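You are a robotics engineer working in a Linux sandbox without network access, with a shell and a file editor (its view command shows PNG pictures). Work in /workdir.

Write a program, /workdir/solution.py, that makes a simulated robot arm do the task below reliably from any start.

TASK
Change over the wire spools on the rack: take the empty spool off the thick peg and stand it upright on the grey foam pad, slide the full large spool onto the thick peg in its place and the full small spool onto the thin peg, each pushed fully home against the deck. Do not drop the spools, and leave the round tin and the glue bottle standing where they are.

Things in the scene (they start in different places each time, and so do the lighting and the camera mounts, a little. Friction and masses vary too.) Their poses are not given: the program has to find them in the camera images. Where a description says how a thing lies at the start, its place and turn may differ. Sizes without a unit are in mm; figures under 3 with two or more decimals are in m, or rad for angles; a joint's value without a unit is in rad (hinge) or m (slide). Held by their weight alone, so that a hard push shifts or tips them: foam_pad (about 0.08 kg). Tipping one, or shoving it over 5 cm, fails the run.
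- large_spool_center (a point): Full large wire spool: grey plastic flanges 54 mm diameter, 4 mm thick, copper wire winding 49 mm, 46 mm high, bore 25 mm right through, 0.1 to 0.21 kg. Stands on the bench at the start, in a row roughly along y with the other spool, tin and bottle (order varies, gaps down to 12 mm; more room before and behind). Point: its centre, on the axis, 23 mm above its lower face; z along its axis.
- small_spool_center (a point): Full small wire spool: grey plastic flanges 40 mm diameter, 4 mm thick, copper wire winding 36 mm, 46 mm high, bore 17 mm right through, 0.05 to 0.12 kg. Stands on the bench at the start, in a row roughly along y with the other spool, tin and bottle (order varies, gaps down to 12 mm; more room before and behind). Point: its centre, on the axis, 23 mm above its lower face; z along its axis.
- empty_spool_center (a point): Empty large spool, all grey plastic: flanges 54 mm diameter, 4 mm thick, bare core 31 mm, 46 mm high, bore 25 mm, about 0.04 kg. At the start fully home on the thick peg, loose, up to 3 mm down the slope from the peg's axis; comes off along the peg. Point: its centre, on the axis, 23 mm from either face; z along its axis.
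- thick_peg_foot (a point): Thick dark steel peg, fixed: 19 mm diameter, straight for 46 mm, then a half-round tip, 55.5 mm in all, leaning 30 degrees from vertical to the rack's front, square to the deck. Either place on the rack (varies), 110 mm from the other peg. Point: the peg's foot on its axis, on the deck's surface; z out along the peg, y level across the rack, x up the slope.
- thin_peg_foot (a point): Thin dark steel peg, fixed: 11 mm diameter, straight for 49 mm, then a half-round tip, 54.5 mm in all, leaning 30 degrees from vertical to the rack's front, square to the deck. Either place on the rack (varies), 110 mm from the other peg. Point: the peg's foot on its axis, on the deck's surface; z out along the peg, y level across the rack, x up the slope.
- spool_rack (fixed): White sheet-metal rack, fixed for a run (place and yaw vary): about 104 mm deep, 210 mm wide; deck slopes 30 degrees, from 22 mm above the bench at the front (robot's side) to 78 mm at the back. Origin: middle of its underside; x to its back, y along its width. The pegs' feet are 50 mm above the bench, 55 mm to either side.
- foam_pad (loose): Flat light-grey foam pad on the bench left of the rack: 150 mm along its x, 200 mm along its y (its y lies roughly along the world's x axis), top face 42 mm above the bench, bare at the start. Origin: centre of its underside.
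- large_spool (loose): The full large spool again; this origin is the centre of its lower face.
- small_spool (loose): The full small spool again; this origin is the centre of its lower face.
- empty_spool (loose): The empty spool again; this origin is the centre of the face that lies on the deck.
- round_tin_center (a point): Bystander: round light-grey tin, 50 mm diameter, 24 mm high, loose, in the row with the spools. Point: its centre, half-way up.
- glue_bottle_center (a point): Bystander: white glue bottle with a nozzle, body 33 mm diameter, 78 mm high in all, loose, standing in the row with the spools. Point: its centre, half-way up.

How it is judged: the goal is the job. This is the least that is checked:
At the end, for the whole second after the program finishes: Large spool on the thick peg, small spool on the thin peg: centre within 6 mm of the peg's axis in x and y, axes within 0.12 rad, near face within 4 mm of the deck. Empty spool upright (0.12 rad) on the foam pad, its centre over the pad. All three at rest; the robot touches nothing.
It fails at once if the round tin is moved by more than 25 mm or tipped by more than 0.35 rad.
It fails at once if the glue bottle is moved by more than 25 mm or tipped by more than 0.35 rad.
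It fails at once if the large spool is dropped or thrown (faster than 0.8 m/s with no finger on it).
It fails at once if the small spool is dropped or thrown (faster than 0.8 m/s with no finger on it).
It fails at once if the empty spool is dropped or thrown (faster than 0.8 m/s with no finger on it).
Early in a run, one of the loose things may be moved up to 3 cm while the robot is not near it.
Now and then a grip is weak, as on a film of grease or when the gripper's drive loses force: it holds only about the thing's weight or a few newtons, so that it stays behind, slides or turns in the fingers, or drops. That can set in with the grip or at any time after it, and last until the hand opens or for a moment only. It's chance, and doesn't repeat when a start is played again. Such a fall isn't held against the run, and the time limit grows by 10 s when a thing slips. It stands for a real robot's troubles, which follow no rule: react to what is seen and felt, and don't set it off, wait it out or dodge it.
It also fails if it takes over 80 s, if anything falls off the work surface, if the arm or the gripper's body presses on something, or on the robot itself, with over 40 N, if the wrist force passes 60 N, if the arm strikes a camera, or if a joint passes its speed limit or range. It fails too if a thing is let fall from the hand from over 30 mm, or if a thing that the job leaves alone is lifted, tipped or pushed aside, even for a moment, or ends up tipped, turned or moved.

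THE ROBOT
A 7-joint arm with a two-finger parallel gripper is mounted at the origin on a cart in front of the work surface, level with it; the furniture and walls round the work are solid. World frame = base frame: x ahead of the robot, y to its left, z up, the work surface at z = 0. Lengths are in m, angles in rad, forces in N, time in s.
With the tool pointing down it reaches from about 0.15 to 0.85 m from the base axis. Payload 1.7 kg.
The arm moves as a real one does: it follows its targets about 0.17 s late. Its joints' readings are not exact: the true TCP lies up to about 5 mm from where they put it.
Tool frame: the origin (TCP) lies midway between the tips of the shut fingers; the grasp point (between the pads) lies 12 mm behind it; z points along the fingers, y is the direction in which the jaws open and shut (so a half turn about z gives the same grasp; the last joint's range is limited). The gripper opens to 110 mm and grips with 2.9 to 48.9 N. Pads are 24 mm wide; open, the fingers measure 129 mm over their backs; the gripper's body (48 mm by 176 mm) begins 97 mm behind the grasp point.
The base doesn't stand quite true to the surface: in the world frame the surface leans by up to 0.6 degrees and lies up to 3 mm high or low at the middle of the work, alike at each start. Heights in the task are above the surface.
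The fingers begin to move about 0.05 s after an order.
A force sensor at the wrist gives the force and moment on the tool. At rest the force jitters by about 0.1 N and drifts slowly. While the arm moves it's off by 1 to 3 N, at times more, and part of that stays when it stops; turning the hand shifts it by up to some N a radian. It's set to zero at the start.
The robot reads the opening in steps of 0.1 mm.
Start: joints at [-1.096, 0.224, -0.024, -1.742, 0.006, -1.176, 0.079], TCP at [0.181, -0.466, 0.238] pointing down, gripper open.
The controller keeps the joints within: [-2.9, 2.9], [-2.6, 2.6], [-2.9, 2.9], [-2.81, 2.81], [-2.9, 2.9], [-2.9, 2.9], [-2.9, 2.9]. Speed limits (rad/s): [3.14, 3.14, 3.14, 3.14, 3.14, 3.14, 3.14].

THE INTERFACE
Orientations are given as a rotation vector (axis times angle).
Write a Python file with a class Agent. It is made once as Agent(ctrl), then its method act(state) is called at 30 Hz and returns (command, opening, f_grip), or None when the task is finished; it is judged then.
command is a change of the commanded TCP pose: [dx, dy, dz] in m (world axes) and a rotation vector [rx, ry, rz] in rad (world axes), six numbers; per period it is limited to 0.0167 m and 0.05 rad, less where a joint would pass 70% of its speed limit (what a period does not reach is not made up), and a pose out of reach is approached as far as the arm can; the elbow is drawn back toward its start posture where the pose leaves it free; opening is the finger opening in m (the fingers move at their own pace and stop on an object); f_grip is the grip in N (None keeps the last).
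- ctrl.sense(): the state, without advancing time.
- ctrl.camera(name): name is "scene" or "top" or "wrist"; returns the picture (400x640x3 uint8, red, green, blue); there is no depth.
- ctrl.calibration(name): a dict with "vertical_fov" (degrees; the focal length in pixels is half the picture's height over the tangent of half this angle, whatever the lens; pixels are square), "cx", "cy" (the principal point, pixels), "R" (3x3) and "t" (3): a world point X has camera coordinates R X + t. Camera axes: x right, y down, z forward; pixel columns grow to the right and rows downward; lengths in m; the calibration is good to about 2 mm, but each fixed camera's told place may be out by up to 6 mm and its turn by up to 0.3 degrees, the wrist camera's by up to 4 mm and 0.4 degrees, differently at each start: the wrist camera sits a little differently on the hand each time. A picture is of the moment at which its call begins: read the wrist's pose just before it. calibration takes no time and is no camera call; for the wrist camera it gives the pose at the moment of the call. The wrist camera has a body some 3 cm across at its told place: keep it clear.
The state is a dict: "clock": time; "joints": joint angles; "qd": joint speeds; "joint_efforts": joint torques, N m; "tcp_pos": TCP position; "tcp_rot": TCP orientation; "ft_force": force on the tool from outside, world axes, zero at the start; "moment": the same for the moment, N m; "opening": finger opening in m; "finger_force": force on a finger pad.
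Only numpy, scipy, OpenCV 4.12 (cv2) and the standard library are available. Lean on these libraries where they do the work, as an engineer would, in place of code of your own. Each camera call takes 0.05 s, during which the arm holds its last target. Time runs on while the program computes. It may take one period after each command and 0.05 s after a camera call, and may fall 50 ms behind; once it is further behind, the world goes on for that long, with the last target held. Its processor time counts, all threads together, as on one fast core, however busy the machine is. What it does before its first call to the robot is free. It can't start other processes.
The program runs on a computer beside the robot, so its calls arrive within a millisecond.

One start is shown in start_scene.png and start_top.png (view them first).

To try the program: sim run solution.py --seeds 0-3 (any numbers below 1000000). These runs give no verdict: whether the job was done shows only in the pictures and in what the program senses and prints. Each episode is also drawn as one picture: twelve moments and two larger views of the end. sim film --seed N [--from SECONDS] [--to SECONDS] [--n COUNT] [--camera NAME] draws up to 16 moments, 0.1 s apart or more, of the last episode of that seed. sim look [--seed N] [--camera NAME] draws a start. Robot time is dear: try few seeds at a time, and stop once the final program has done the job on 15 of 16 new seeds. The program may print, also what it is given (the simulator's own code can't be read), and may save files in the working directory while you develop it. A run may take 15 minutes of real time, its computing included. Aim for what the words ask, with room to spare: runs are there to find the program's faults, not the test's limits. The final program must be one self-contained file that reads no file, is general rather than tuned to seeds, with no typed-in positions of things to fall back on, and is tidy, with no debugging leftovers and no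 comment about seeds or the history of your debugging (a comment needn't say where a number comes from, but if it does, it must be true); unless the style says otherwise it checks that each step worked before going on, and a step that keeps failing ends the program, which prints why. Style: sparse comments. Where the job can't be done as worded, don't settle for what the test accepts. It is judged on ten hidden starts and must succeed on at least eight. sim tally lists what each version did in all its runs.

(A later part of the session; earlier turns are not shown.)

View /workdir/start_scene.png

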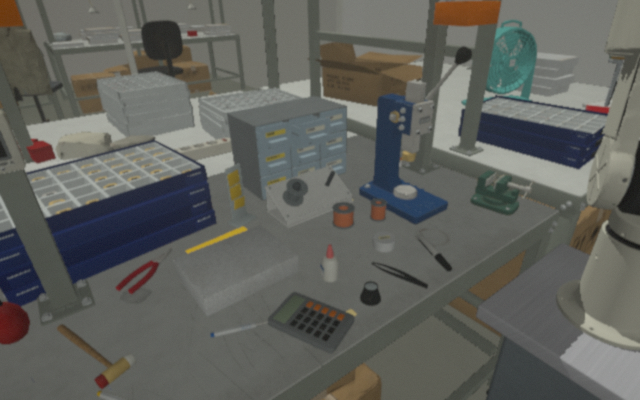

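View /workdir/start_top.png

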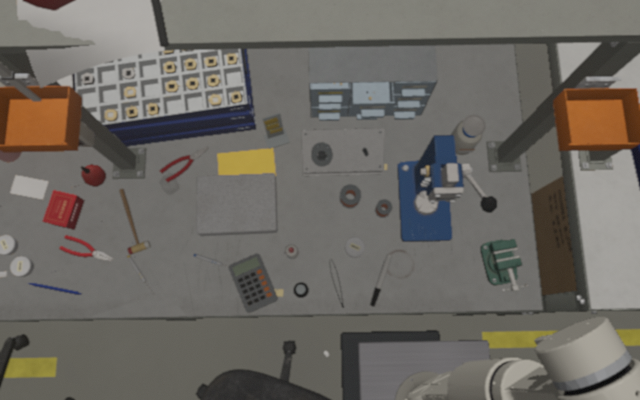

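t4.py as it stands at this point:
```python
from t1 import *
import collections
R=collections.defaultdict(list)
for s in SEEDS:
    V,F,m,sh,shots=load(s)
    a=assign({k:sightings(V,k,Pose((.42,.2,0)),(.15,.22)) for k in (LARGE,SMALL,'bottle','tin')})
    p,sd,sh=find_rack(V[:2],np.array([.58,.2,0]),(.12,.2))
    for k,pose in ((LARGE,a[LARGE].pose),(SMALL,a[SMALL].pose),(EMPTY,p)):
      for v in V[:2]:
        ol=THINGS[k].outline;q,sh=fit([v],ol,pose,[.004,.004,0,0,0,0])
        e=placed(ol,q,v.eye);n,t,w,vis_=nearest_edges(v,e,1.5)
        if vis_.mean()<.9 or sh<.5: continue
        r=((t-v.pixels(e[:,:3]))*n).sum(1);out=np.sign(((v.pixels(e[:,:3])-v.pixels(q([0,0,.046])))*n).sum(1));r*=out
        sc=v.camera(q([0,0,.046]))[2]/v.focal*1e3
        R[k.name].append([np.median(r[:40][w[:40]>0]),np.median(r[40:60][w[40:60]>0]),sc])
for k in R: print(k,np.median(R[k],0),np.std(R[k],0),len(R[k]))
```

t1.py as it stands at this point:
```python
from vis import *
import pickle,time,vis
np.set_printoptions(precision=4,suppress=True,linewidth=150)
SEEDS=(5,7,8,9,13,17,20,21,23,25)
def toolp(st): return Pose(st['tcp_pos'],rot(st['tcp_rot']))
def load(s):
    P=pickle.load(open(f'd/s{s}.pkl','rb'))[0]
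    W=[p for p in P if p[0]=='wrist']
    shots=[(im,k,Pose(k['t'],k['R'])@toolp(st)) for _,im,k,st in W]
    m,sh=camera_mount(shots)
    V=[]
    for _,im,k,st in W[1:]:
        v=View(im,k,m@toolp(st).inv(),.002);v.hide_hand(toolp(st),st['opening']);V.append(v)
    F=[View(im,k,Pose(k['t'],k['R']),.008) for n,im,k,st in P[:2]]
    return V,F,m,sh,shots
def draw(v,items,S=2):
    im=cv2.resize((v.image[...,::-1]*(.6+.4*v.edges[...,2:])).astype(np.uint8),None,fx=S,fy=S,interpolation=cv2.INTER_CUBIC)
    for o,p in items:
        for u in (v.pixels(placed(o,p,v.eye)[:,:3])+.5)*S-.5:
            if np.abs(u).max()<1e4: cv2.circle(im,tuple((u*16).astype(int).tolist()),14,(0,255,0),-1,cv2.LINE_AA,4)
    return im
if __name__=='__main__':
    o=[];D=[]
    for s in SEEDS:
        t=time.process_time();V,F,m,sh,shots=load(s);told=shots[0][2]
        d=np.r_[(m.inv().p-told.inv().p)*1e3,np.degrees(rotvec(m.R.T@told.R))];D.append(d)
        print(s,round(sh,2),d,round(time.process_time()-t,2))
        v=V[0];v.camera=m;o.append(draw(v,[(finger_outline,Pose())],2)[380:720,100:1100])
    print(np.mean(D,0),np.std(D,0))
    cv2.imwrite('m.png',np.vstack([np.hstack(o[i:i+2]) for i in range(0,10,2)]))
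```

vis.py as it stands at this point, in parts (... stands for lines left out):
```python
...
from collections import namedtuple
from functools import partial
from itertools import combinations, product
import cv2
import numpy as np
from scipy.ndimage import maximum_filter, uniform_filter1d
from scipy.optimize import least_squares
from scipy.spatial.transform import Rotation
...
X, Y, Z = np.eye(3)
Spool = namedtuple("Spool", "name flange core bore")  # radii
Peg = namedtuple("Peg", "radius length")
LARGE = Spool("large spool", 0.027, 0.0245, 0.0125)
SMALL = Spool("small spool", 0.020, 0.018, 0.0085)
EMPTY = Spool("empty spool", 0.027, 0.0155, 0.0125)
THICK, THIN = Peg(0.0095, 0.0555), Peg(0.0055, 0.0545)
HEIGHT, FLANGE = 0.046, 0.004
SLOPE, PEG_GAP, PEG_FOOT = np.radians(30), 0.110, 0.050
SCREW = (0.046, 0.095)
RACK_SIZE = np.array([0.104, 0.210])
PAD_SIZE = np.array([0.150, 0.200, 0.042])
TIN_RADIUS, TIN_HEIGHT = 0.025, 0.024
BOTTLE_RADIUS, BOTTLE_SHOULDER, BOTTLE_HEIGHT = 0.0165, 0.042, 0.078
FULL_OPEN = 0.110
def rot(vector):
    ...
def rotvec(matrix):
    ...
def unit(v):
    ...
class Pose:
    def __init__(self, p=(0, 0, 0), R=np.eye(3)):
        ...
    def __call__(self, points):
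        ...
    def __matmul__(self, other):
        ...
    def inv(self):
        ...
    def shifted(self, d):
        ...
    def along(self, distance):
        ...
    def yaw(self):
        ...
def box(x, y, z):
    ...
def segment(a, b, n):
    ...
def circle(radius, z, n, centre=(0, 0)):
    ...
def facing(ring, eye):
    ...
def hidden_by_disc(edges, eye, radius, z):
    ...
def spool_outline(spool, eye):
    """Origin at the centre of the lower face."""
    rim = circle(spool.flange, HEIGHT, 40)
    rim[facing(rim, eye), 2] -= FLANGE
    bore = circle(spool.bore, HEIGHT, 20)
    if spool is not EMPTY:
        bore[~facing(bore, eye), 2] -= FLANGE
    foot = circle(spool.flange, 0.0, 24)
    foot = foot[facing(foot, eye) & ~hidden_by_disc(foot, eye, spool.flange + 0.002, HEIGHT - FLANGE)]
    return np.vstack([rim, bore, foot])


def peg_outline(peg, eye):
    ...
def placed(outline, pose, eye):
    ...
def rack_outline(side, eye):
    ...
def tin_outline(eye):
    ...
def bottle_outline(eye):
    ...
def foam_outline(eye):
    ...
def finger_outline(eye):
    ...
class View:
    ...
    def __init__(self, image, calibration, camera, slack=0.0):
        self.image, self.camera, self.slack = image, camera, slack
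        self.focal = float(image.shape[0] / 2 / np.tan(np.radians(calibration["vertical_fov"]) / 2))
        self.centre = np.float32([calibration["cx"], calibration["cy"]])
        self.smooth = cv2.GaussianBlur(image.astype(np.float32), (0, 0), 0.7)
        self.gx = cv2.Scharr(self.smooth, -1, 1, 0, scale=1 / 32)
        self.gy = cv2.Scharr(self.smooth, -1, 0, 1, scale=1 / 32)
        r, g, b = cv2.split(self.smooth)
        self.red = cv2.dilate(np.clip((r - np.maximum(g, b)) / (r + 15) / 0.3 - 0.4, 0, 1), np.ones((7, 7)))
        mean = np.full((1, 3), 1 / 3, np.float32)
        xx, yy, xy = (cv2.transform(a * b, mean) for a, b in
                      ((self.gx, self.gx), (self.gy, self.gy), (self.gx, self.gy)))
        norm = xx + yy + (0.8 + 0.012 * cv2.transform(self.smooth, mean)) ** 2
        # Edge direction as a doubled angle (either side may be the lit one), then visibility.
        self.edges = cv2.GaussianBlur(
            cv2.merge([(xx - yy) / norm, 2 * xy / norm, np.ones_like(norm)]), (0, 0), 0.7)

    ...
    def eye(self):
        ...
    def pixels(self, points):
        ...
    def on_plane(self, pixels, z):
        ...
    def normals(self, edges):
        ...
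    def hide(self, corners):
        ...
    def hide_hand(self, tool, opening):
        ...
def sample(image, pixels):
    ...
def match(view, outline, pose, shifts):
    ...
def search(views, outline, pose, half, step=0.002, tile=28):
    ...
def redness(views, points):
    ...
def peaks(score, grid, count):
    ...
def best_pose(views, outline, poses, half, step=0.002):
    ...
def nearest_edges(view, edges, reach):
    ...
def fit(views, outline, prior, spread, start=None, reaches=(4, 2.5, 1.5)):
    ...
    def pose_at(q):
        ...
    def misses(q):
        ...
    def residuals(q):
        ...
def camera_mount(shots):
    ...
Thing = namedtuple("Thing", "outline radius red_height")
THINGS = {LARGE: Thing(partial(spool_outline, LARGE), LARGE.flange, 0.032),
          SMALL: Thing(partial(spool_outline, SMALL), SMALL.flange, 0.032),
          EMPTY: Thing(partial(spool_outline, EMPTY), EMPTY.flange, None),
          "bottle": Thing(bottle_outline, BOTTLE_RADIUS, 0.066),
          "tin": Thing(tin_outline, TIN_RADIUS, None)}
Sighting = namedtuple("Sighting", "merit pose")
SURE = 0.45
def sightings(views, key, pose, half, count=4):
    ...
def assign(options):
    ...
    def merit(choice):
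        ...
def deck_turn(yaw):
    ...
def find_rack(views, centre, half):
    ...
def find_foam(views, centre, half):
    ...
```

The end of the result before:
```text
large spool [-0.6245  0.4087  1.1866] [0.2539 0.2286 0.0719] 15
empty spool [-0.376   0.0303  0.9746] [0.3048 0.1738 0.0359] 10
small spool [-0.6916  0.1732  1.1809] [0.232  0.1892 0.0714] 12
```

```bash
cd /workdir; cp vis.py vis0.py; sed -i 's/self.smooth = cv2.GaussianBlur(image.astype(np.float32), (0, 0), 0.7)/self.smooth = cv2.GaussianBlur((image.astype(np.float32)\/128)**2.2*100, (0, 0), 0.7)/' vis.py; python3 t4.py; python3 t1.py | tail -1; cp vis0.py vis.py; python3 t1.py | tail -1
```

```text
large spool [-0.4703  0.46    1.1866] [0.2792 0.2108 0.0716] 15
small spool [-0.3895  0.3833  1.1766] [0.2689 0.1768 0.0837] 13
empty spool [-0.1752  0.1216  0.9819] [0.2213 0.1777 0.0375] 9
[-0.5072  0.2693  0.2828  0.0686  0.1117 -0.0302] [1.3634 1.2109 1.2305 0.1129 0.104  0.1264]
[-0.2186  0.4128  0.3029  0.0571 -0.      0.0836] [1.3702 1.2736 1.1712 0.1103 0.1152 0.1323]
```

```bash
cd /workdir; python3 - <<'E'
s=open('vis.py').read()
s=s.replace('''    """Origin at the centre of the lower face."""
    rim = circle(spool.flange, HEIGHT, 40)''','''    """Origin at the centre of the lower face.  In pictures the flanges look a little slimmer than they are."""
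    rim = circle(spool.flange - 0.0005, HEIGHT, 40)''').replace("bore = circle(spool.bore, HEIGHT, 20)","bore = circle(spool.bore + 0.0003, HEIGHT, 20)").replace("foot = circle(spool.flange, 0.0, 24)","foot = circle(spool.flange - 0.0005, 0.0, 24)")
open('vis.py','w').write(s)
E
cat > ctl.py <<'E'


# ---------------------------------------------------------------- robot

DT = 1 / 30
GRIP = 25.0
DEPTH = 0.018          # how far the fingertips reach down a spool
JAW_ROOM = 0.007       # on each side of a flange
HOVER = 0.065          # from a grasp back to where the hand looks at it
CARRY = 0.100          # height of a carried spool's underside
FLIP = np.array([[0.0, 1, 0], [1, 0, 0], [0, 0, -1]])  # hand down, jaws along x, camera on the left
GRASP = Pose((HEIGHT - DEPTH) * Z, FLIP)
LOOKOUTS = [(0.33, 0.05, 0.20), (0.44, 0.18, 0.20), (0.45, 0.37, 0.20)]


class Trouble(Exception):
    """A step did not work."""


class Robot:
    """Motions, written as generators that yield one command per period."""

    def __init__(self, ctrl):
        self.ctrl = ctrl
        self.state = ctrl.sense()
        self.target = self.tool
        self.opening = FULL_OPEN
        self.held = None
        self.mount = None

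    @property
    def tool(self):
        return Pose(self.state["tcp_pos"], rot(self.state["tcp_rot"]))

    def command(self, pose):
        if self.held and self.state["opening"] < 2 * self.held.flange - 0.010:
            raise Trouble(f"the {self.held.name} slipped out of the fingers")
        shift, turn = pose.p - self.target.p, rotvec(pose.R @ self.target.R.T)
        share = 1 / max(1, np.linalg.norm(shift) / 0.016, np.linalg.norm(turn) / 0.048)
        self.target = Pose(self.target.p + share * shift, rot(share * turn) @ self.target.R)
        return np.r_[shift, turn] * share, self.opening, GRIP

    def wait(self, seconds):
        """Holds still; returns the mean wrist force."""
        forces = []
        for _ in range(round(seconds / DT)):
            yield self.command(self.target)
            forces.append(self.state["ft_force"])
        return np.mean(forces, axis=0)

    def settle(self):
        yield from self.wait(0.2)
        for _ in range(20):
            if np.abs(self.state["qd"]).max() < 0.02:
                break
            yield self.command(self.target)

    def glide(self, *poses, speed=0.3, blend=0.25):
        """Follows a path through the poses with rounded corners, without waiting for the arm."""
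        start = self.target
        knots = np.array([np.r_[pose.p, rotvec(pose.R @ start.R.T)] for pose in (start, *poses)])
        legs = np.diff(knots, axis=0)
        spans = np.maximum(np.linalg.norm(legs[:, :3], axis=1) / speed, np.linalg.norm(legs[:, 3:], axis=1) / 1.2)
        times = np.r_[0, np.cumsum(spans + 1e-6)]
        ticks = np.arange(-blend, times[-1] + blend + DT, DT)
        path = np.column_stack([np.interp(ticks, times, column) for column in knots.T])
        for _ in range(2):
            path = uniform_filter1d(path, round(blend / DT) | 1, axis=0, mode="nearest")
        for point in path[1:]:
            yield self.command(Pose(point[:3], rot(point[3:]) @ start.R))

    def move(self, *poses, within=0.003, **pace):
        """Moves through free space and checks that the hand arrived."""
        goal = poses[-1]
        yield from self.glide(*poses, **pace)
        for _ in range(4):
            yield from self.settle()
            miss = np.linalg.norm(self.tool.p - goal.p)
            if miss < within and np.linalg.norm(rotvec(self.tool.R @ goal.R.T)) < 0.015:
                return
            self.target = self.tool
            yield from self.glide(goal, speed=0.1, blend=0.07)
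        if miss > 0.003:
            raise Trouble("the hand cannot reach its goal")

    def slide(self, direction, distance, slow_from, limit, zero):
        """Travels along a line, giving way sideways; returns True if stopped by a force of limit."""
        start, force, speed = self.tool.p, np.zeros(3), 0.0
        for _ in range(round(6 / DT)):
            force += 0.6 * (self.state["ft_force"] - zero - force)
            against = -force @ direction
            side = force + against * direction
            load = np.linalg.norm(side)
            gone = (self.tool.p - start) @ direction
            if against > limit or load > 25:
                return True
            if (self.target.p - start) @ direction > distance:
                return False
            wanted = np.clip(0.01 + 2.5 * (slow_from - gone), 0.01, 0.06)
            speed = min(speed + 0.008, wanted * np.clip(1.4 - max(against, load / 2) / 4, 0.25, 1))
            give = unit(side) * min(0.0008 * max(load - 1.5, 0), 0.008)
            yield self.command(self.target.shifted((speed * direction + give) * DT))
        return True

    def jaws(self, opening):
        """Sets the opening and waits for the fingers to stop."""
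        self.opening = opening
        yield from self.wait(0.13)
        for _ in range(30):
            before = self.state["opening"]
            yield self.command(self.target)
            if abs(self.state["opening"] - before) < 0.0002:
                break

    def shoot(self):
        self.state = self.ctrl.sense()
        calibration = self.ctrl.calibration("wrist")
        return self.ctrl.camera("wrist"), calibration, self.tool, self.state["opening"]

    def calibrate(self, shots):
        self.mount, share = camera_mount([(image, k, Pose(k["t"], np.array(k["R"])) @ tool)
                                          for image, k, tool, _ in shots])
        if share < SURE:
            self.mount = None
            raise Trouble("the wrist camera does not show the finger pads")

    def view(self, shot=None):
        image, calibration, tool, opening = shot or self.shoot()
        view = View(image, calibration, self.mount @ tool.inv(), slack=0.002)
        view.hide_hand(tool, opening)
        return view


def box_gap(points, pose, half):
    """Level distance of points from a rectangle."""
    local = np.abs(pose.inv()(points)[:, :2]) - half
    return np.linalg.norm(np.maximum(local, 0), axis=1) + np.minimum(local.max(axis=1), 0)


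class Agent(Robot):
    def __init__(self, ctrl):
        super().__init__(ctrl)
        self.pegs = {}       # spool -> frame of the peg it belongs on
        self.foam = None
        self.standing = {}   # thing -> pose, for what stands on the bench
        self.job = self.run()

    def act(self, state):
        self.state = state
        try:
            return next(self.job, None)
        except Trouble as trouble:
            print(f"Giving up: {trouble}.")
            return None

    def report(self, text):
        print(f"{self.state['clock']:5.1f} s  {text}")

    # ---- looking

    def survey(self, order, *approach):
        self.opening = FULL_OPEN
        shots = []
        for p in LOOKOUTS[::order]:
            yield from self.move(*approach, Pose(p, FLIP), speed=0.4)
            shots.append(self.shoot())
            approach = ()
        if self.mount is None:
            self.calibrate(shots)
        return [self.view(shot) for shot in shots[::order]]

    def fit_rack(self, views, thick, side):
        thick, share = fit(views, partial(rack_outline, side), thick, [0.004, 0.004, 0.004, 0, 0, 0.03])
        self.pegs = {LARGE: thick, SMALL: thick @ Pose(side * PEG_GAP * Y)}
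        self.report(f"rack {thick.p} {thick.yaw:.3f} {side} {share:.2f}")

    def grasp_turn(self, spool):
        """The hand's yaw that keeps the fingers clear of a standing spool's neighbours, and the room left."""
        thick, thin = self.pegs[LARGE], self.pegs[SMALL]
        rack = Pose((thick.p + thin.p) / 2, rot(thick.yaw * Z))
        reach = spool.flange + JAW_ROOM
        fingers = box((-reach - 0.014, -reach - 0.007, -reach, reach, reach + 0.007, reach + 0.014),
                      np.linspace(-0.012, 0.012, 5), (0,))
        choices = []
        for yaw in np.arange(-1.8, 1.31, 0.1):
            points = Pose(self.standing[spool].p, rot(yaw * Z))(fingers)
            gaps = [box_gap(points, self.foam, PAD_SIZE[:2] / 2), box_gap(points, rack, RACK_SIZE / 2) + 0.004]
            gaps += [np.linalg.norm((points - pose.p)[:, :2], axis=1) - THINGS[key].radius
                     for key, pose in self.standing.items() if key != spool]
            room = np.min(gaps)
            choices.append((min(room, 0.010) - 0.002 * abs(yaw), yaw, room))
        return max(choices)[1:]

    def in_hand(self, spool):
        """The held spool's pose in the tool frame."""
        view = self.view()
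        view.camera = self.mount
        usual = GRASP.inv()
        pose, share = fit([view], THINGS[spool].outline, usual, [0.003, 0.001, 0.003, 0, 0.03, 0])
        self.report(f"in hand {1000*(pose.p-usual.p)} {rotvec(pose.R@usual.R.T)} {share:.2f} opening {self.state['opening']:.4f}")
        return pose

    # ---- handling

    def grip(self, spool, grasp):
        """From above a grasp, goes down and closes the fingers."""
        self.opening = 2 * (spool.flange + JAW_ROOM)
        yield from self.move(grasp.along(-DEPTH - 0.008), speed=0.15, blend=0.15, within=0.0008)
        zero = yield from self.wait(0.1)
        if (yield from self.slide(grasp.R[:, 2], DEPTH + 0.008, 0.04, 6, zero)):
            raise Trouble(f"the fingers hit something beside the {spool.name}")
        yield from self.wait(0.1)
        yield from self.jaws(0.0)
        self.report(f"gripped {self.state['opening']:.4f} {self.state['finger_force']:.1f} {self.state['ft_force']-zero}")
        if abs(self.state["opening"] - 2 * spool.flange) > 0.003:
            raise Trouble(f"the fingers missed the {spool.name}")
        self.held = spool
        return zero

    def let_go(self, spool):
        self.held = None
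        yield from self.jaws(2 * (spool.flange + JAW_ROOM))
        out = self.target.along(-DEPTH - 0.015)
        yield from self.glide(out, speed=0.15, blend=0.12)
        self.opening = FULL_OPEN
        yield from self.move(out.along(-0.03), speed=0.2, blend=0.12)

    def at_height(self, pose, z):
        return pose.shifted(max(z - pose.p[2], 0) * Z)

    def clear_thick_peg(self):
        base = np.array([0.25, -0.12, 0.23])
        views = yield from self.survey(1, Pose(base, rot(-1.3 * Z) @ FLIP))
        thick, side, share = find_rack(views[:2], np.array([0.58, 0.2, 0]), (0.12, 0.2))
        self.report(f"rack {thick.p} {thick.yaw:.3f} {side} {share:.2f}")
        self.foam, share = find_foam(views[1:], np.array([0.48, 0.47, 0]), (0.11, 0.14))
        self.report(f"foam {self.foam.p} {self.foam.yaw:.3f} {share:.2f}")
        right = thick @ Pose(min(side, 0) * PEG_GAP * Y)
        views = []
        for pose in (right @ Pose(0.04 * Y) @ GRASP.along(-0.10), thick @ GRASP.along(-HOVER)):
            yield from self.move(pose)
            views.append(self.view())
        self.fit_rack(views, thick, side)
        thick = self.pegs[LARGE]
        seen, share = fit(views[1:], THINGS[EMPTY].outline, thick @ Pose(-0.0015 * X), [0.003, 0.003, 0.003, 0, 0, 0])
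        self.report(f"empty {1000*thick.inv()(seen.p)} {share:.2f}")
        seen, share = fit(views, partial(peg_outline, THIN), self.pegs[SMALL], [0.002, 0.002, 0.002, 0, 0, 0])
        self.report(f"thin {1000*self.pegs[SMALL].inv()(seen.p)} {share:.2f}")
        zero = yield from self.grip(EMPTY, thick @ Pose(-0.0005 * X) @ GRASP)
        stuck = yield from self.slide(thick.R[:, 2], THICK.length + 0.008, 1, 12, zero)
        self.report(f"out {stuck}")
        yield from self.settle()
        hold = self.in_hand(EMPTY)
        spot = Pose(self.foam(PAD_SIZE[2] * Z))
        hand = spot @ hold.inv()
        high = CARRY + HEIGHT
        yield from self.move(self.at_height(self.target.along(-0.015), high), self.at_height(hand, high), hand.along(-0.015))
        hold = self.in_hand(EMPTY)
        zero = yield from self.wait(0.1)
        hit = yield from self.slide(-Z, 0.025, 0.008, 3, zero)
        self.report(f"down {hit} {1000*((self.tool@hold).p-spot.p)}")
        yield from self.let_go(EMPTY)
        seen, share = fit([self.view()], THINGS[EMPTY].outline, spot, [0.004, 0.004, 0.004, 0, 0, 0])
        self.report(f"placed {1000*(seen.p-spot.p)} {share:.2f}")

    def load(self, spool):
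        peg = self.pegs[spool]
        yaw, room = self.grasp_turn(spool)
        at = self.standing[spool]
        hover = (Pose(at.p, rot(yaw * Z)) @ GRASP).along(-HOVER)
        high = 0.125
        yield from self.move(self.at_height(self.target, high), self.at_height(hover, high), hover)
        seen = sightings([self.view()], spool, at, 0.035, 1)[0]
        self.report(f"{spool.name} yaw {yaw:.1f} room {room:.3f} {1000*(seen.pose.p-at.p)} {seen.merit:.2f}")
        grasp = Pose(seen.pose.p, rot(yaw * Z)) @ GRASP
        yield from self.grip(spool, grasp)
        del self.standing[spool]
        yield from self.move(self.target.along(-0.015), speed=0.1, blend=0.12)
        hold = self.in_hand(spool)
        front = peg.along(THICK.length + 0.012) @ hold.inv()
        high = CARRY + HEIGHT - DEPTH
        yield from self.move(self.at_height(self.target, high), self.at_height(front.along(-0.015), high), front)
        hold = self.in_hand(spool)
        yield from self.move(peg.along(THICK.length + 0.006) @ hold.inv(), within=0.0006, speed=0.1, blend=0.1)
        zero = yield from self.wait(0.1)
        hit = yield from self.slide(-peg.R[:, 2], THICK.length + 0.012, THICK.length, 6, zero)
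        self.report(f"home {hit} {1000*peg.inv()((self.tool@hold).p)}")
        yield from self.wait(0.2)
        self.report(f"force {peg.R.T@(self.state['ft_force']-zero)}")
        yield from self.let_go(spool)
        seen, share = fit([self.view()], THINGS[spool].outline, peg @ Pose(-0.0015 * X), [0.004, 0.004, 0.004, 0, 0, 0])
        self.report(f"placed {1000*peg.inv()(seen.p)} {share:.2f}")

    def run(self):
        yield from self.clear_thick_peg()
        views = yield from self.survey(-1, self.at_height(self.target, 0.17))
        found = assign({key: sightings(views, key, Pose((0.43, 0.2, 0)), (0.16, 0.22))
                        for key in (LARGE, SMALL, "bottle", "tin")})
        self.standing = {key: seen.pose for key, seen in found.items()}
        for key, seen in found.items():
            self.report(f"{getattr(key, 'name', key)} {seen.pose.p} {seen.merit:.2f}")
        for spool in sorted((LARGE, SMALL), key=lambda s: abs(self.grasp_turn(s)[0])):
            yield from self.load(spool)
E
cat > hook.py <<'E'


import pickle, time, os
np.set_printoptions(precision=3, suppress=True)
_A = Agent
class Agent(_A):
    def __init__(s, c):
        s.shots=[]; s.log=[]; super().__init__(c)
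    def shoot(s):
        r=super().shoot(); s.shots.append((s.state['clock'],r[0],r[1],r[2].p,r[2].R,r[3])); return r
    def act(s, st):
        s.log.append((st,s.target.p,s.target.R)); r=None
        try:
            r=super().act(st); return r
        finally:
            if r is None: pickle.dump((s.shots,s.log,s.mount and (s.mount.p,s.mount.R),{k.name:(v.p,v.R) for k,v in s.pegs.items()}),open('/workdir/d/last.pkl','wb'))
E
cat > go.sh <<'E'
cd /workdir; cat vis.py ctl.py > solution.py; cat solution.py hook.py $X > dbg.py
for s in "$@"; do rm -f d/last.pkl; sim run dbg.py --seeds $s | grep -v '^1 run'; [ -f d/last.pkl ] && mv d/last.pkl d/r$s.pkl; done
E
bash go.sh 1
```

```text
seed 1: ran (49.98 s, 1.17 s of it while the program computed)
  peaks (forces smoothed over 0.04 s; joint_speed as a share of its limit): {'wrist_N': 30.62, 'joint_speed': 0.44}
  printed:
      7.5 s  rack [0.534 0.283 0.047] 0.158 -1 0.73
      7.5 s  foam [ 0.482  0.472 -0.004] 0.007 0.77
     11.8 s  rack [0.533 0.283 0.048] 0.163 -1 0.76
     11.8 s  empty [-1.409 -0.201 -0.858] 0.83
     11.8 s  thin [0.32  0.601 1.498] 1.00
     14.3 s  gripped 0.0524 25.0 [-3.249 -1.981  4.473]
     15.5 s  out False
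     15.8 s  in hand [ 0.349 -0.072 -0.349] [ 0.    -0.009  0.   ] 0.85 opening 0.0524
     18.2 s  in hand [ 0.197 -0.065 -0.185] [ 0.    -0.013  0.   ] 0.85 opening 0.0524
     19.3 s  down True [ 0.137 -0.423  0.718]
     20.8 s  placed [ 0.313 -0.449 -0.014] 0.77
     25.1 s  large spool [ 0.392  0.122 -0.   ] 0.65
     25.1 s  small spool [0.439 0.221 0.001] 0.63
     25.1 s  bottle [0.326 0.023 0.   ] 0.64
     25.1 s  tin [ 0.403  0.343 -0.002] 0.53
     26.9 s  large spool yaw 0.0 room 0.067 [-0.247 -0.089 -1.111] 0.62
     28.7 s  gripped 0.0541 25.0 [-0.596 -0.672  1.965]
     29.3 s  in hand [ 0.22  -0.168  1.136] [ 0.    -0.002  0.   ] 0.82 opening 0.0541
     31.7 s  in hand [ 0.313 -0.251  1.146] [0.    0.002 0.   ] 0.77 opening 0.0541
     34.8 s  home True [ 0.305 -0.554 -1.482]
     35.0 s  force [-4.128 -0.923 27.044]
     36.5 s  placed [-1.242 -0.541 -1.497] 0.91
     38.5 s  small spool yaw 0.0 room 0.013 [-0.263 -1.061 -3.22 ] 0.64
     41.0 s  gripped 0.0389 25.0 [-0.938 -0.346  4.001]
     41.6 s  in hand [ 0.104 -0.306 -0.019] [0.    0.003 0.   ] 0.88 opening 0.0389
     43.8 s  in hand [ 0.025 -0.395 -0.184] [ 0. -0.  0.] 0.82 opening 0.0389
     47.0 s  home True [ 0.266 -0.154 -1.637]
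     47.2 s  force [-3.093 -0.221 31.337]
     48.6 s  placed [-3.23  -0.342 -1.757] 0.94
seed 1 drawn, picture: /workdir/pics/film_15_1.png
```

View /workdir/pics/film_15_1.png

```bash
cd /workdir; cat > lg.py <<'E'
import pickle,sys
from vis import *
np.set_printoptions(precision=1,suppress=True,linewidth=150)
sh,log,m,pegs=pickle.load(open(f'd/r{sys.argv[1]}.pkl','rb'))
P=Pose(*pegs['large spool']).inv()
for a,b in zip(sys.argv[2::2],sys.argv[3::2]):
  print()
  for st,p,R in log:
    if float(a)<st['clock']<float(b): print('%.2f'%st['clock'],1e3*P(p),1e3*P(st['tcp_pos']),P.R@st['ft_force'],'%.1f %.1f'%(st['opening']*1e3,st['finger_force']))
E
python3 lg.py 1 13.3 15 18.8 19.7 34.2 35.3
cat > sheet.py <<'E'
import pickle,sys,cv2,numpy as np
sh=pickle.load(open(f'd/r{sys.argv[1]}.pkl','rb'))[0]
a,b=(float(sys.argv[2]),float(sys.argv[3])) if len(sys.argv)>2 else (0,999)
ims=[cv2.putText(s[1][40:350,100:520,::-1].copy(),'%.1f'%s[0],(5,20),0,.7,(0,255,0),2) for s in sh if a<=s[0]<=b]
while len(ims)%4: ims.append(0*ims[0])
cv2.imwrite('m.png',np.vstack([np.hstack(ims[i:i+4]) for i in range(0,len(ims),4)]))
E
python3 sheet.py 1
```

View /workdir/m.png

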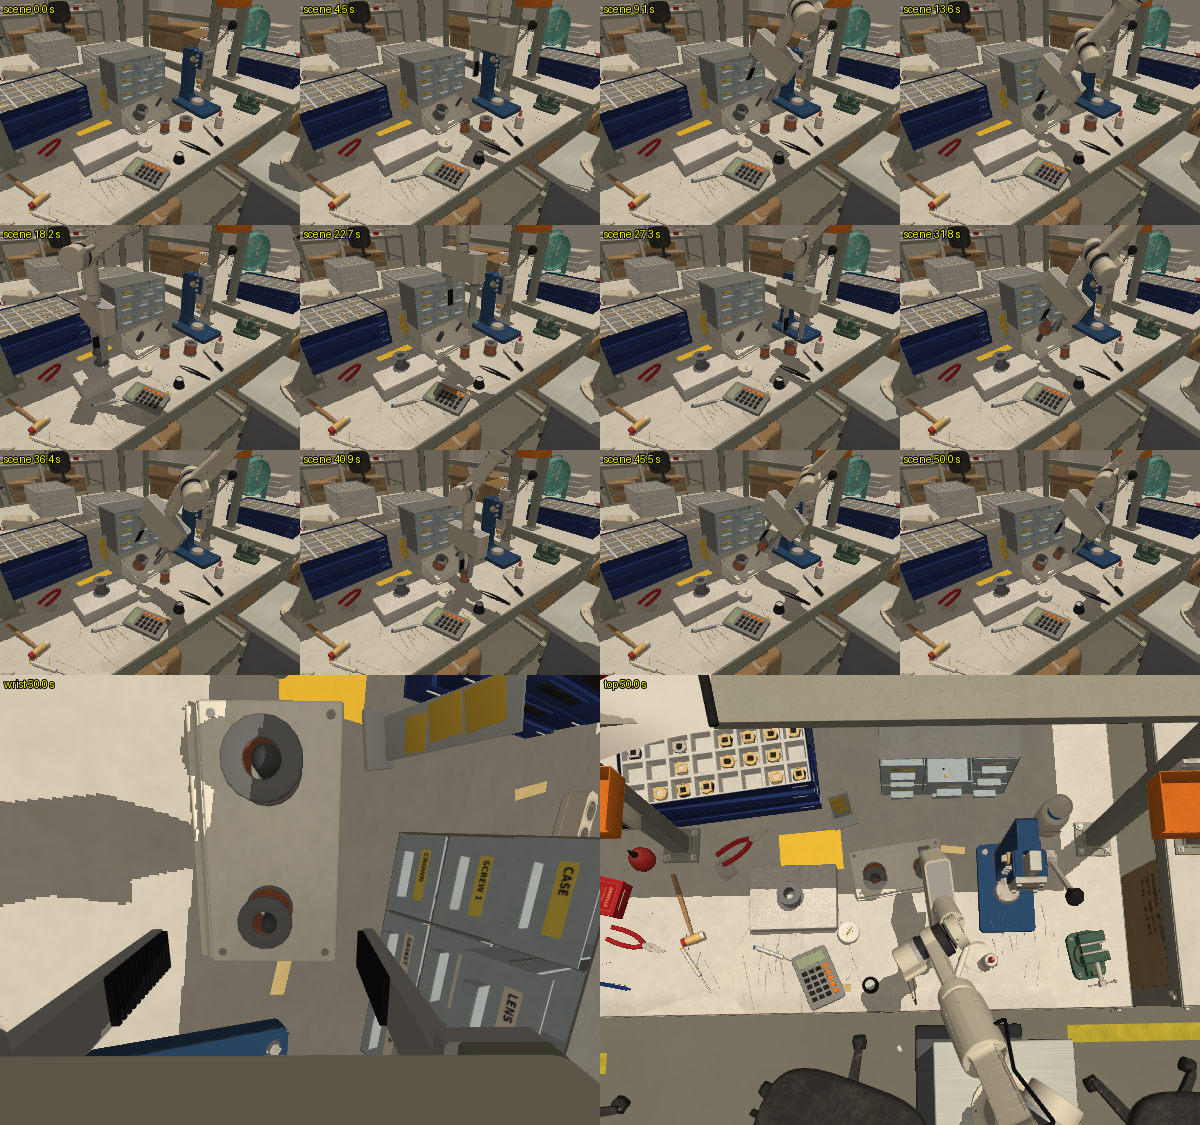

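```text

13.32 [-0.5  0.  54. ] [-0.3 -0.3 54.2] [-0.2  0.9  0.4] 68.0 0.0
13.35 [-0.5  0.  54. ] [-0.3 -0.3 54.2] [-0.   0.9  0.3] 68.0 0.0
13.38 [-0.5  0.  54. ] [-0.3 -0.3 54.2] [-0.1  1.   0.3] 68.0 0.0
13.42 [-0.5  0.  54. ] [-0.3 -0.3 54.2] [-0.2  0.8  0.3] 68.0 0.0
13.45 [-0.5  0.  53.7] [-0.3 -0.3 54.2] [-0.2  0.6  0.3] 68.0 0.0
13.48 [-0.5  0.  53.2] [-0.3 -0.3 54.2] [-0.2  0.7  0.3] 68.0 0.0
13.52 [-0.5  0.  52.4] [-0.3 -0.3 54.2] [-0.1  0.9  0.4] 68.0 0.0
13.55 [-0.5  0.  51.3] [-0.3 -0.3 54. ] [-0.1  0.8  0.4] 68.0 0.0
13.58 [-0.5  0.  50. ] [-0.3 -0.2 53.8] [-0.6  0.7  0.6] 68.0 0.0
13.62 [-0.5  0.  48.4] [-0.2 -0.2 53.4] [-0.4  0.6  0.4] 68.0 0.0
13.65 [-0.5  0.  46.5] [-0.2 -0.2 52.7] [0.1 0.6 0. ] 68.0 0.0
13.68 [-0.5  0.  44.5] [-0.2 -0.  51.8] [ 0.   0.3 -0. ] 68.0 0.0
13.72 [-0.5  0.  42.5] [-0.3  0.3 50.7] [-0.8  0.7  0.2] 68.0 0.0
13.75 [-0.5  0.  40.5] [-0.4  0.6 49.4] [0.3 0.6 0.2] 68.0 0.0
13.78 [-0.5  0.  38.5] [-0.4  0.7 47.8] [-0.3  0.5  0.3] 68.0 0.0
13.82 [-0.5  0.  36.5] [-0.5  0.8 46.1] [-0.1  0.  -0.7] 68.0 0.0
13.85 [-0.5  0.  34.5] [-0.5  0.7 44.2] [-0.4  1.1 -0.8] 68.0 0.0
13.88 [-0.5  0.  32.5] [-0.5  0.5 42.3] [0.1 0.1 0. ] 68.0 0.0
13.92 [-0.5  0.  30.5] [-0.5  0.3 40.3] [-0.4  0.8  0.3] 68.0 0.0
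13.95 [-0.5  0.  28.5] [-0.5 -0.  38.3] [-0.7  1.1  0.1] 68.0 0.0
13.98 [-0.5 -0.  26.5] [-0.4 -0.3 36.3] [0.  1.1 0.6] 68.0 0.0
14.02 [-0.5 -0.  26.5] [-0.3 -0.6 34.3] [-0.4  0.1 -0.3] 68.0 0.0
14.05 [-0.5 -0.  26.5] [-0.2 -1.  32.4] [0.2 0.1 0.4] 68.0 0.0
14.08 [-0.5 -0.  26.5] [-0.1 -1.3 30.6] [ 0.3  0.6 -0.3] 68.0 0.0
14.12 [-0.5 -0.  26.5] [-0.2 -1.5 29.3] [-0.   0.4 -0.5] 68.0 0.0
14.15 [-0.5 -0.  26.5] [-0.3 -1.5 28.3] [ 0.3  0.5 -0.3] 67.4 0.0
14.18 [-0.5 -0.  26.5] [-0.4 -1.4 27.6] [ 0.7  0.3 -0. ] 64.5 0.0
14.22 [-0.5 -0.  26.5] [-0.5 -1.2 27.2] [-0.2  0.7 -0.1] 60.4 0.0
14.25 [-0.5 -0.  26.5] [-0.5 -1.  27. ] [0.1 0.6 0.4] 55.7 0.0
14.28 [-0.5 -0.  26.5] [-0.5 -0.9 26.9] [-0.6  0.2  6.2] 52.4 25.0
14.32 [-0.5 -0.  26.5] [-0.5 -0.8 26.9] [-0.9 -0.5  5.9] 52.4 25.0
14.35 [-0.5 -0.  26.8] [-0.4 -0.8 26.9] [-0.5 -0.1  3.4] 52.4 25.0
14.38 [-0.5  0.  27.3] [-0.4 -0.6 26.9] [-0.8 -0.   3.9] 52.4 25.0
14.42 [-0.5  0.  28.1] [-0.4 -0.5 26.9] [-0.9  0.3  1.5] 52.4 25.0
14.45 [-0.5 -0.  29.2] [-0.3 -0.3 26.9] [-0.9  1.  -0.3] 52.4 25.0
14.48 [-0.5  0.  30.5] [-0.3 -0.  27.1] [-0.8  1.1 -0.5] 52.4 25.0
14.52 [-0.5  0.  32.1] [-0.3  0.1 27.3] [-0.6  1.2 -0.5] 52.4 25.0
14.55 [-0.5 -0.  34. ] [-0.6  0.  27.7] [-0.7  1.1 -0.7] 52.4 25.0
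14.58 [-0.5  0.  36. ] [-0.8 -0.2 28.4] [-0.9  1.1 -0.8] 52.4 25.0
14.62 [-0.5  0.  38. ] [-0.8 -0.2 29.5] [-0.6  1.  -0.9] 52.4 25.0
14.65 [-0.5  0.  40. ] [-0.6 -0.2 30.9] [-0.5  0.4 -0.5] 52.4 25.0
14.68 [-0.5  0.  42. ] [-0.3 -0.  32.6] [-0.4  0.6 -0.6] 52.4 25.0
14.72 [-0.5  0.  44. ] [ 0.1  0.2 34.5] [-0.3  0.7 -0.3] 52.4 25.0
14.75 [-0.5  0.  46. ] [ 0.4  0.3 36.5] [-0.2  0.5 -1. ] 52.4 25.0
14.78 [-0.5  0.  48. ] [ 0.5  0.4 38.5] [-0.2  0.3 -0.7] 52.4 25.0
14.82 [-0.5  0.  50. ] [ 0.5  0.4 40.5] [-0.5  0.5 -0.5] 52.4 25.0
14.85 [-0.5  0.  52. ] [ 0.4  0.3 42.6] [-0.   1.   0.2] 52.4 25.0
14.88 [-0.5  0.  54. ] [ 0.3  0.2 44.6] [0.1 0.6 0. ] 52.4 25.0
14.92 [-0.5  0.  56. ] [ 0.2  0.2 46.7] [-0.5  1.  -0.3] 52.4 25.0
14.95 [-0.5  0.  58. ] [ 0.2  0.1 48.7] [-1.1  0.3 -0.4] 52.4 25.0
14.98 [-0.5  0.  60. ] [ 0.1  0.1 50.7] [-0.1  0.3 -0.1] 52.4 25.0

18.82 [ -5.9 194.5  28.7] [ -3.8 194.2  32.1] [-0.4  0.4 -0.5] 52.4 25.0
18.85 [ -6.1 194.5  28.3] [ -4.3 194.2  31.4] [ 0.3  0.9 -0.4] 52.4 25.0
18.88 [ -6.3 194.5  28.1] [ -4.7 194.2  30.7] [-0.1  0.4 -0.1] 52.4 25.0
18.92 [ -6.5 194.5  27.8] [ -5.1 194.1  30.1] [-0.3  0.3 -0.3] 52.4 25.0
18.95 [ -6.6 194.5  27.5] [ -5.4 194.1  29.6] [-0.2  0.4 -0.7] 52.4 25.0
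18.98 [ -6.8 194.5  27.2] [ -5.7 194.1  29.1] [-0.4  0.6 -0.3] 52.4 25.0
19.02 [ -7.  194.5  26.9] [ -5.9 194.1  28.7] [-0.3  0.4 -0.3] 52.4 25.0
19.05 [ -7.1 194.5  26.6] [ -6.1 194.1  28.4] [-0.3  0.6 -0.5] 52.4 25.0
19.08 [ -7.3 194.5  26.3] [ -6.2 194.1  28. ] [-0.2  0.3 -0.4] 52.4 25.0
19.12 [ -7.5 194.5  26. ] [ -6.4 194.2  27.7] [-0.6  0.3 -0.5] 52.4 25.0
19.15 [ -7.6 194.5  25.8] [ -6.6 194.2  27.4] [-0.5  0.1 -0.6] 52.4 25.0
19.18 [ -7.8 194.5  25.5] [ -6.7 194.2  27.1] [-0.6  0.3 -0.1] 52.4 25.0
19.22 [ -8.  194.5  25.2] [ -6.9 194.2  26.8] [-0.1  0.3 -0.3] 52.4 25.0
19.25 [ -8.1 194.5  24.9] [ -7.1 194.2  26.5] [ 0.2  0.2 -0.1] 52.4 25.0
19.28 [ -8.3 194.5  24.6] [ -7.2 194.2  26.2] [0.8 0.8 1.7] 52.4 25.0
19.32 [ -8.5 194.5  24.3] [ -7.3 194.3  26.2] [1.6 0.4 4.7] 52.4 25.0
19.35 [ -8.5 194.5  24.3] [ -7.3 194.3  26.1] [1.7 0.3 6.2] 52.4 25.0
19.38 [ -8.5 194.5  24.3] [ -7.2 194.4  26. ] [0.8 0.5 0.7] 53.0 0.0
19.42 [ -8.5 194.5  24.3] [ -7.2 194.5  25.5] [ 0.4  0.6 -0. ] 55.9 0.0
19.45 [ -8.5 194.5  24.3] [ -7.6 194.4  25.1] [ 0.   0.1 -0.1] 60.0 0.0
19.48 [ -8.5 194.5  24.3] [ -8.  194.2  24.8] [-0.3  0.  -0.1] 64.0 0.0
19.52 [ -8.5 194.5  24.3] [ -8.3 194.1  24.6] [-0.1  0.4  0.1] 66.0 0.0
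19.55 [ -8.5 194.5  24.3] [ -8.5 194.   24.5] [-0.2  0.5 -0.1] 67.0 0.0
19.58 [ -8.5 194.5  24.3] [ -8.5 194.   24.4] [0.  0.3 0. ] 67.5 0.0
19.62 [ -8.5 194.5  24.3] [ -8.5 194.   24.3] [-0.2  0.5  0.1] 67.8 0.0
19.65 [ -8.5 194.5  24.3] [ -8.5 194.   24.3] [-0.   0.4  0. ] 67.9 0.0
19.68 [ -8.2 194.5  24.7] [ -8.5 194.   24.2] [-0.4  0.4  0.1] 68.0 0.0

34.23 [ 0.3 -0.3 31.8] [ 0.3 -0.6 35.3] [-1.2  0.3 -1. ] 54.1 25.0
34.27 [ 0.3 -0.3 31.4] [ 0.3 -0.6 34.4] [-1.3  0.7 -1.1] 54.1 25.0
34.30 [ 0.3 -0.3 31.1] [ 0.3 -0.6 33.7] [-1.3  0.4 -1.1] 54.1 25.0
34.33 [ 0.3 -0.3 30.8] [ 0.4 -0.6 33.1] [-1.3  0.3 -1.1] 54.1 25.0
34.37 [ 0.3 -0.3 30.4] [ 0.4 -0.7 32.6] [-1.2  0.2 -1. ] 54.1 25.0
34.40 [ 0.3 -0.3 30.1] [ 0.5 -0.7 32.2] [-1.4  0.5 -1.6] 54.1 25.0
34.43 [ 0.3 -0.3 29.8] [ 0.5 -0.9 31.7] [-1.1  0.4 -1.3] 54.1 25.0
34.47 [ 0.3 -0.3 29.4] [ 0.6 -1.  31.4] [-1.3  0.3 -1. ] 54.1 25.0
34.50 [ 0.3 -0.3 29.1] [ 0.7 -1.1 31. ] [-0.7  0.5 -1.3] 54.1 25.0
34.53 [ 0.3 -0.3 28.8] [ 0.7 -1.2 30.6] [-0.8  0.6 -1.2] 54.1 25.0
34.57 [ 0.3 -0.3 28.4] [ 0.7 -1.3 30.3] [-1.   0.6 -0.8] 54.1 25.0
34.60 [ 0.3 -0.3 28.1] [ 0.7 -1.3 29.9] [-0.9  0.5 -1.1] 54.1 25.0
34.63 [ 0.3 -0.3 27.8] [ 0.7 -1.3 29.6] [-0.9  0.6 -0.4] 54.1 25.0
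34.67 [ 0.3 -0.3 27.4] [ 0.7 -1.2 29.2] [-1.3  0.5 -0.9] 54.1 25.0
34.70 [ 0.3 -0.3 27.1] [ 0.7 -1.1 28.9] [-1.   0.5 -1. ] 54.1 25.0
34.73 [ 0.3 -0.3 26.8] [ 0.6 -1.  28.6] [-1.2  0.4 -1.2] 54.1 25.0
34.77 [ 0.3 -0.3 26.4] [ 0.6 -1.  28.2] [-1.3  0.3 -1.2] 54.1 25.0
34.80 [ 0.3 -0.3 26.1] [ 0.6 -0.9 27.9] [-1.1  0.2 -1.1] 54.1 25.0
34.83 [ 0.3 -0.3 25.8] [ 0.6 -0.8 27.7] [-3.   0.1 12.7] 54.1 25.0
34.87 [ 0.3 -0.3 25.8] [ 0.6 -0.8 27.6] [-4.   0.4 18.3] 54.1 25.0
34.90 [ 0.3 -0.3 25.8] [ 0.6 -0.8 27.6] [-4.1  0.2 20.6] 54.1 25.0
34.93 [ 0.3 -0.3 25.8] [ 0.6 -0.8 27.6] [-4.6 -0.1 23.3] 54.1 25.0
34.97 [ 0.3 -0.3 25.8] [ 0.6 -0.8 27.6] [-4.8 -0.2 24.7] 54.1 25.0
35.00 [ 0.3 -0.3 25.8] [ 0.6 -0.8 27.6] [-4.9 -0.4 25.5] 54.1 25.0
35.03 [ 0.3 -0.3 25.8] [ 0.6 -0.8 27.5] [-5.3 -0.3 26. ] 54.1 25.0
35.07 [ 0.3 -0.3 25.8] [ 0.6 -0.8 27.5] [-5.  -0.4 26.2] 54.1 25.1
35.10 [ 0.3 -0.3 25.8] [ 0.6 -0.8 27.5] [-1.1  0.5  3.4] 54.8 1.2
35.13 [ 0.3 -0.3 25.8] [ 0.9 -0.5 27.1] [-0.5  0.4  1.6] 57.7 0.5
35.17 [ 0.3 -0.3 25.8] [ 1.2 -0.2 26.7] [-0.2  0.4  0.3] 61.8 0.0
35.20 [ 0.3 -0.3 25.8] [ 1.3 -0.1 26.5] [-0.2  0.5  0.1] 65.0 0.0
35.23 [ 0.3 -0.3 25.8] [ 1.3 -0.1 26.2] [-0.2  0.8  0.3] 66.5 0.0
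35.27 [ 0.3 -0.3 25.8] [ 1.2 -0.1 26.1] [-0.2  0.6  0.3] 67.2 0.0
```

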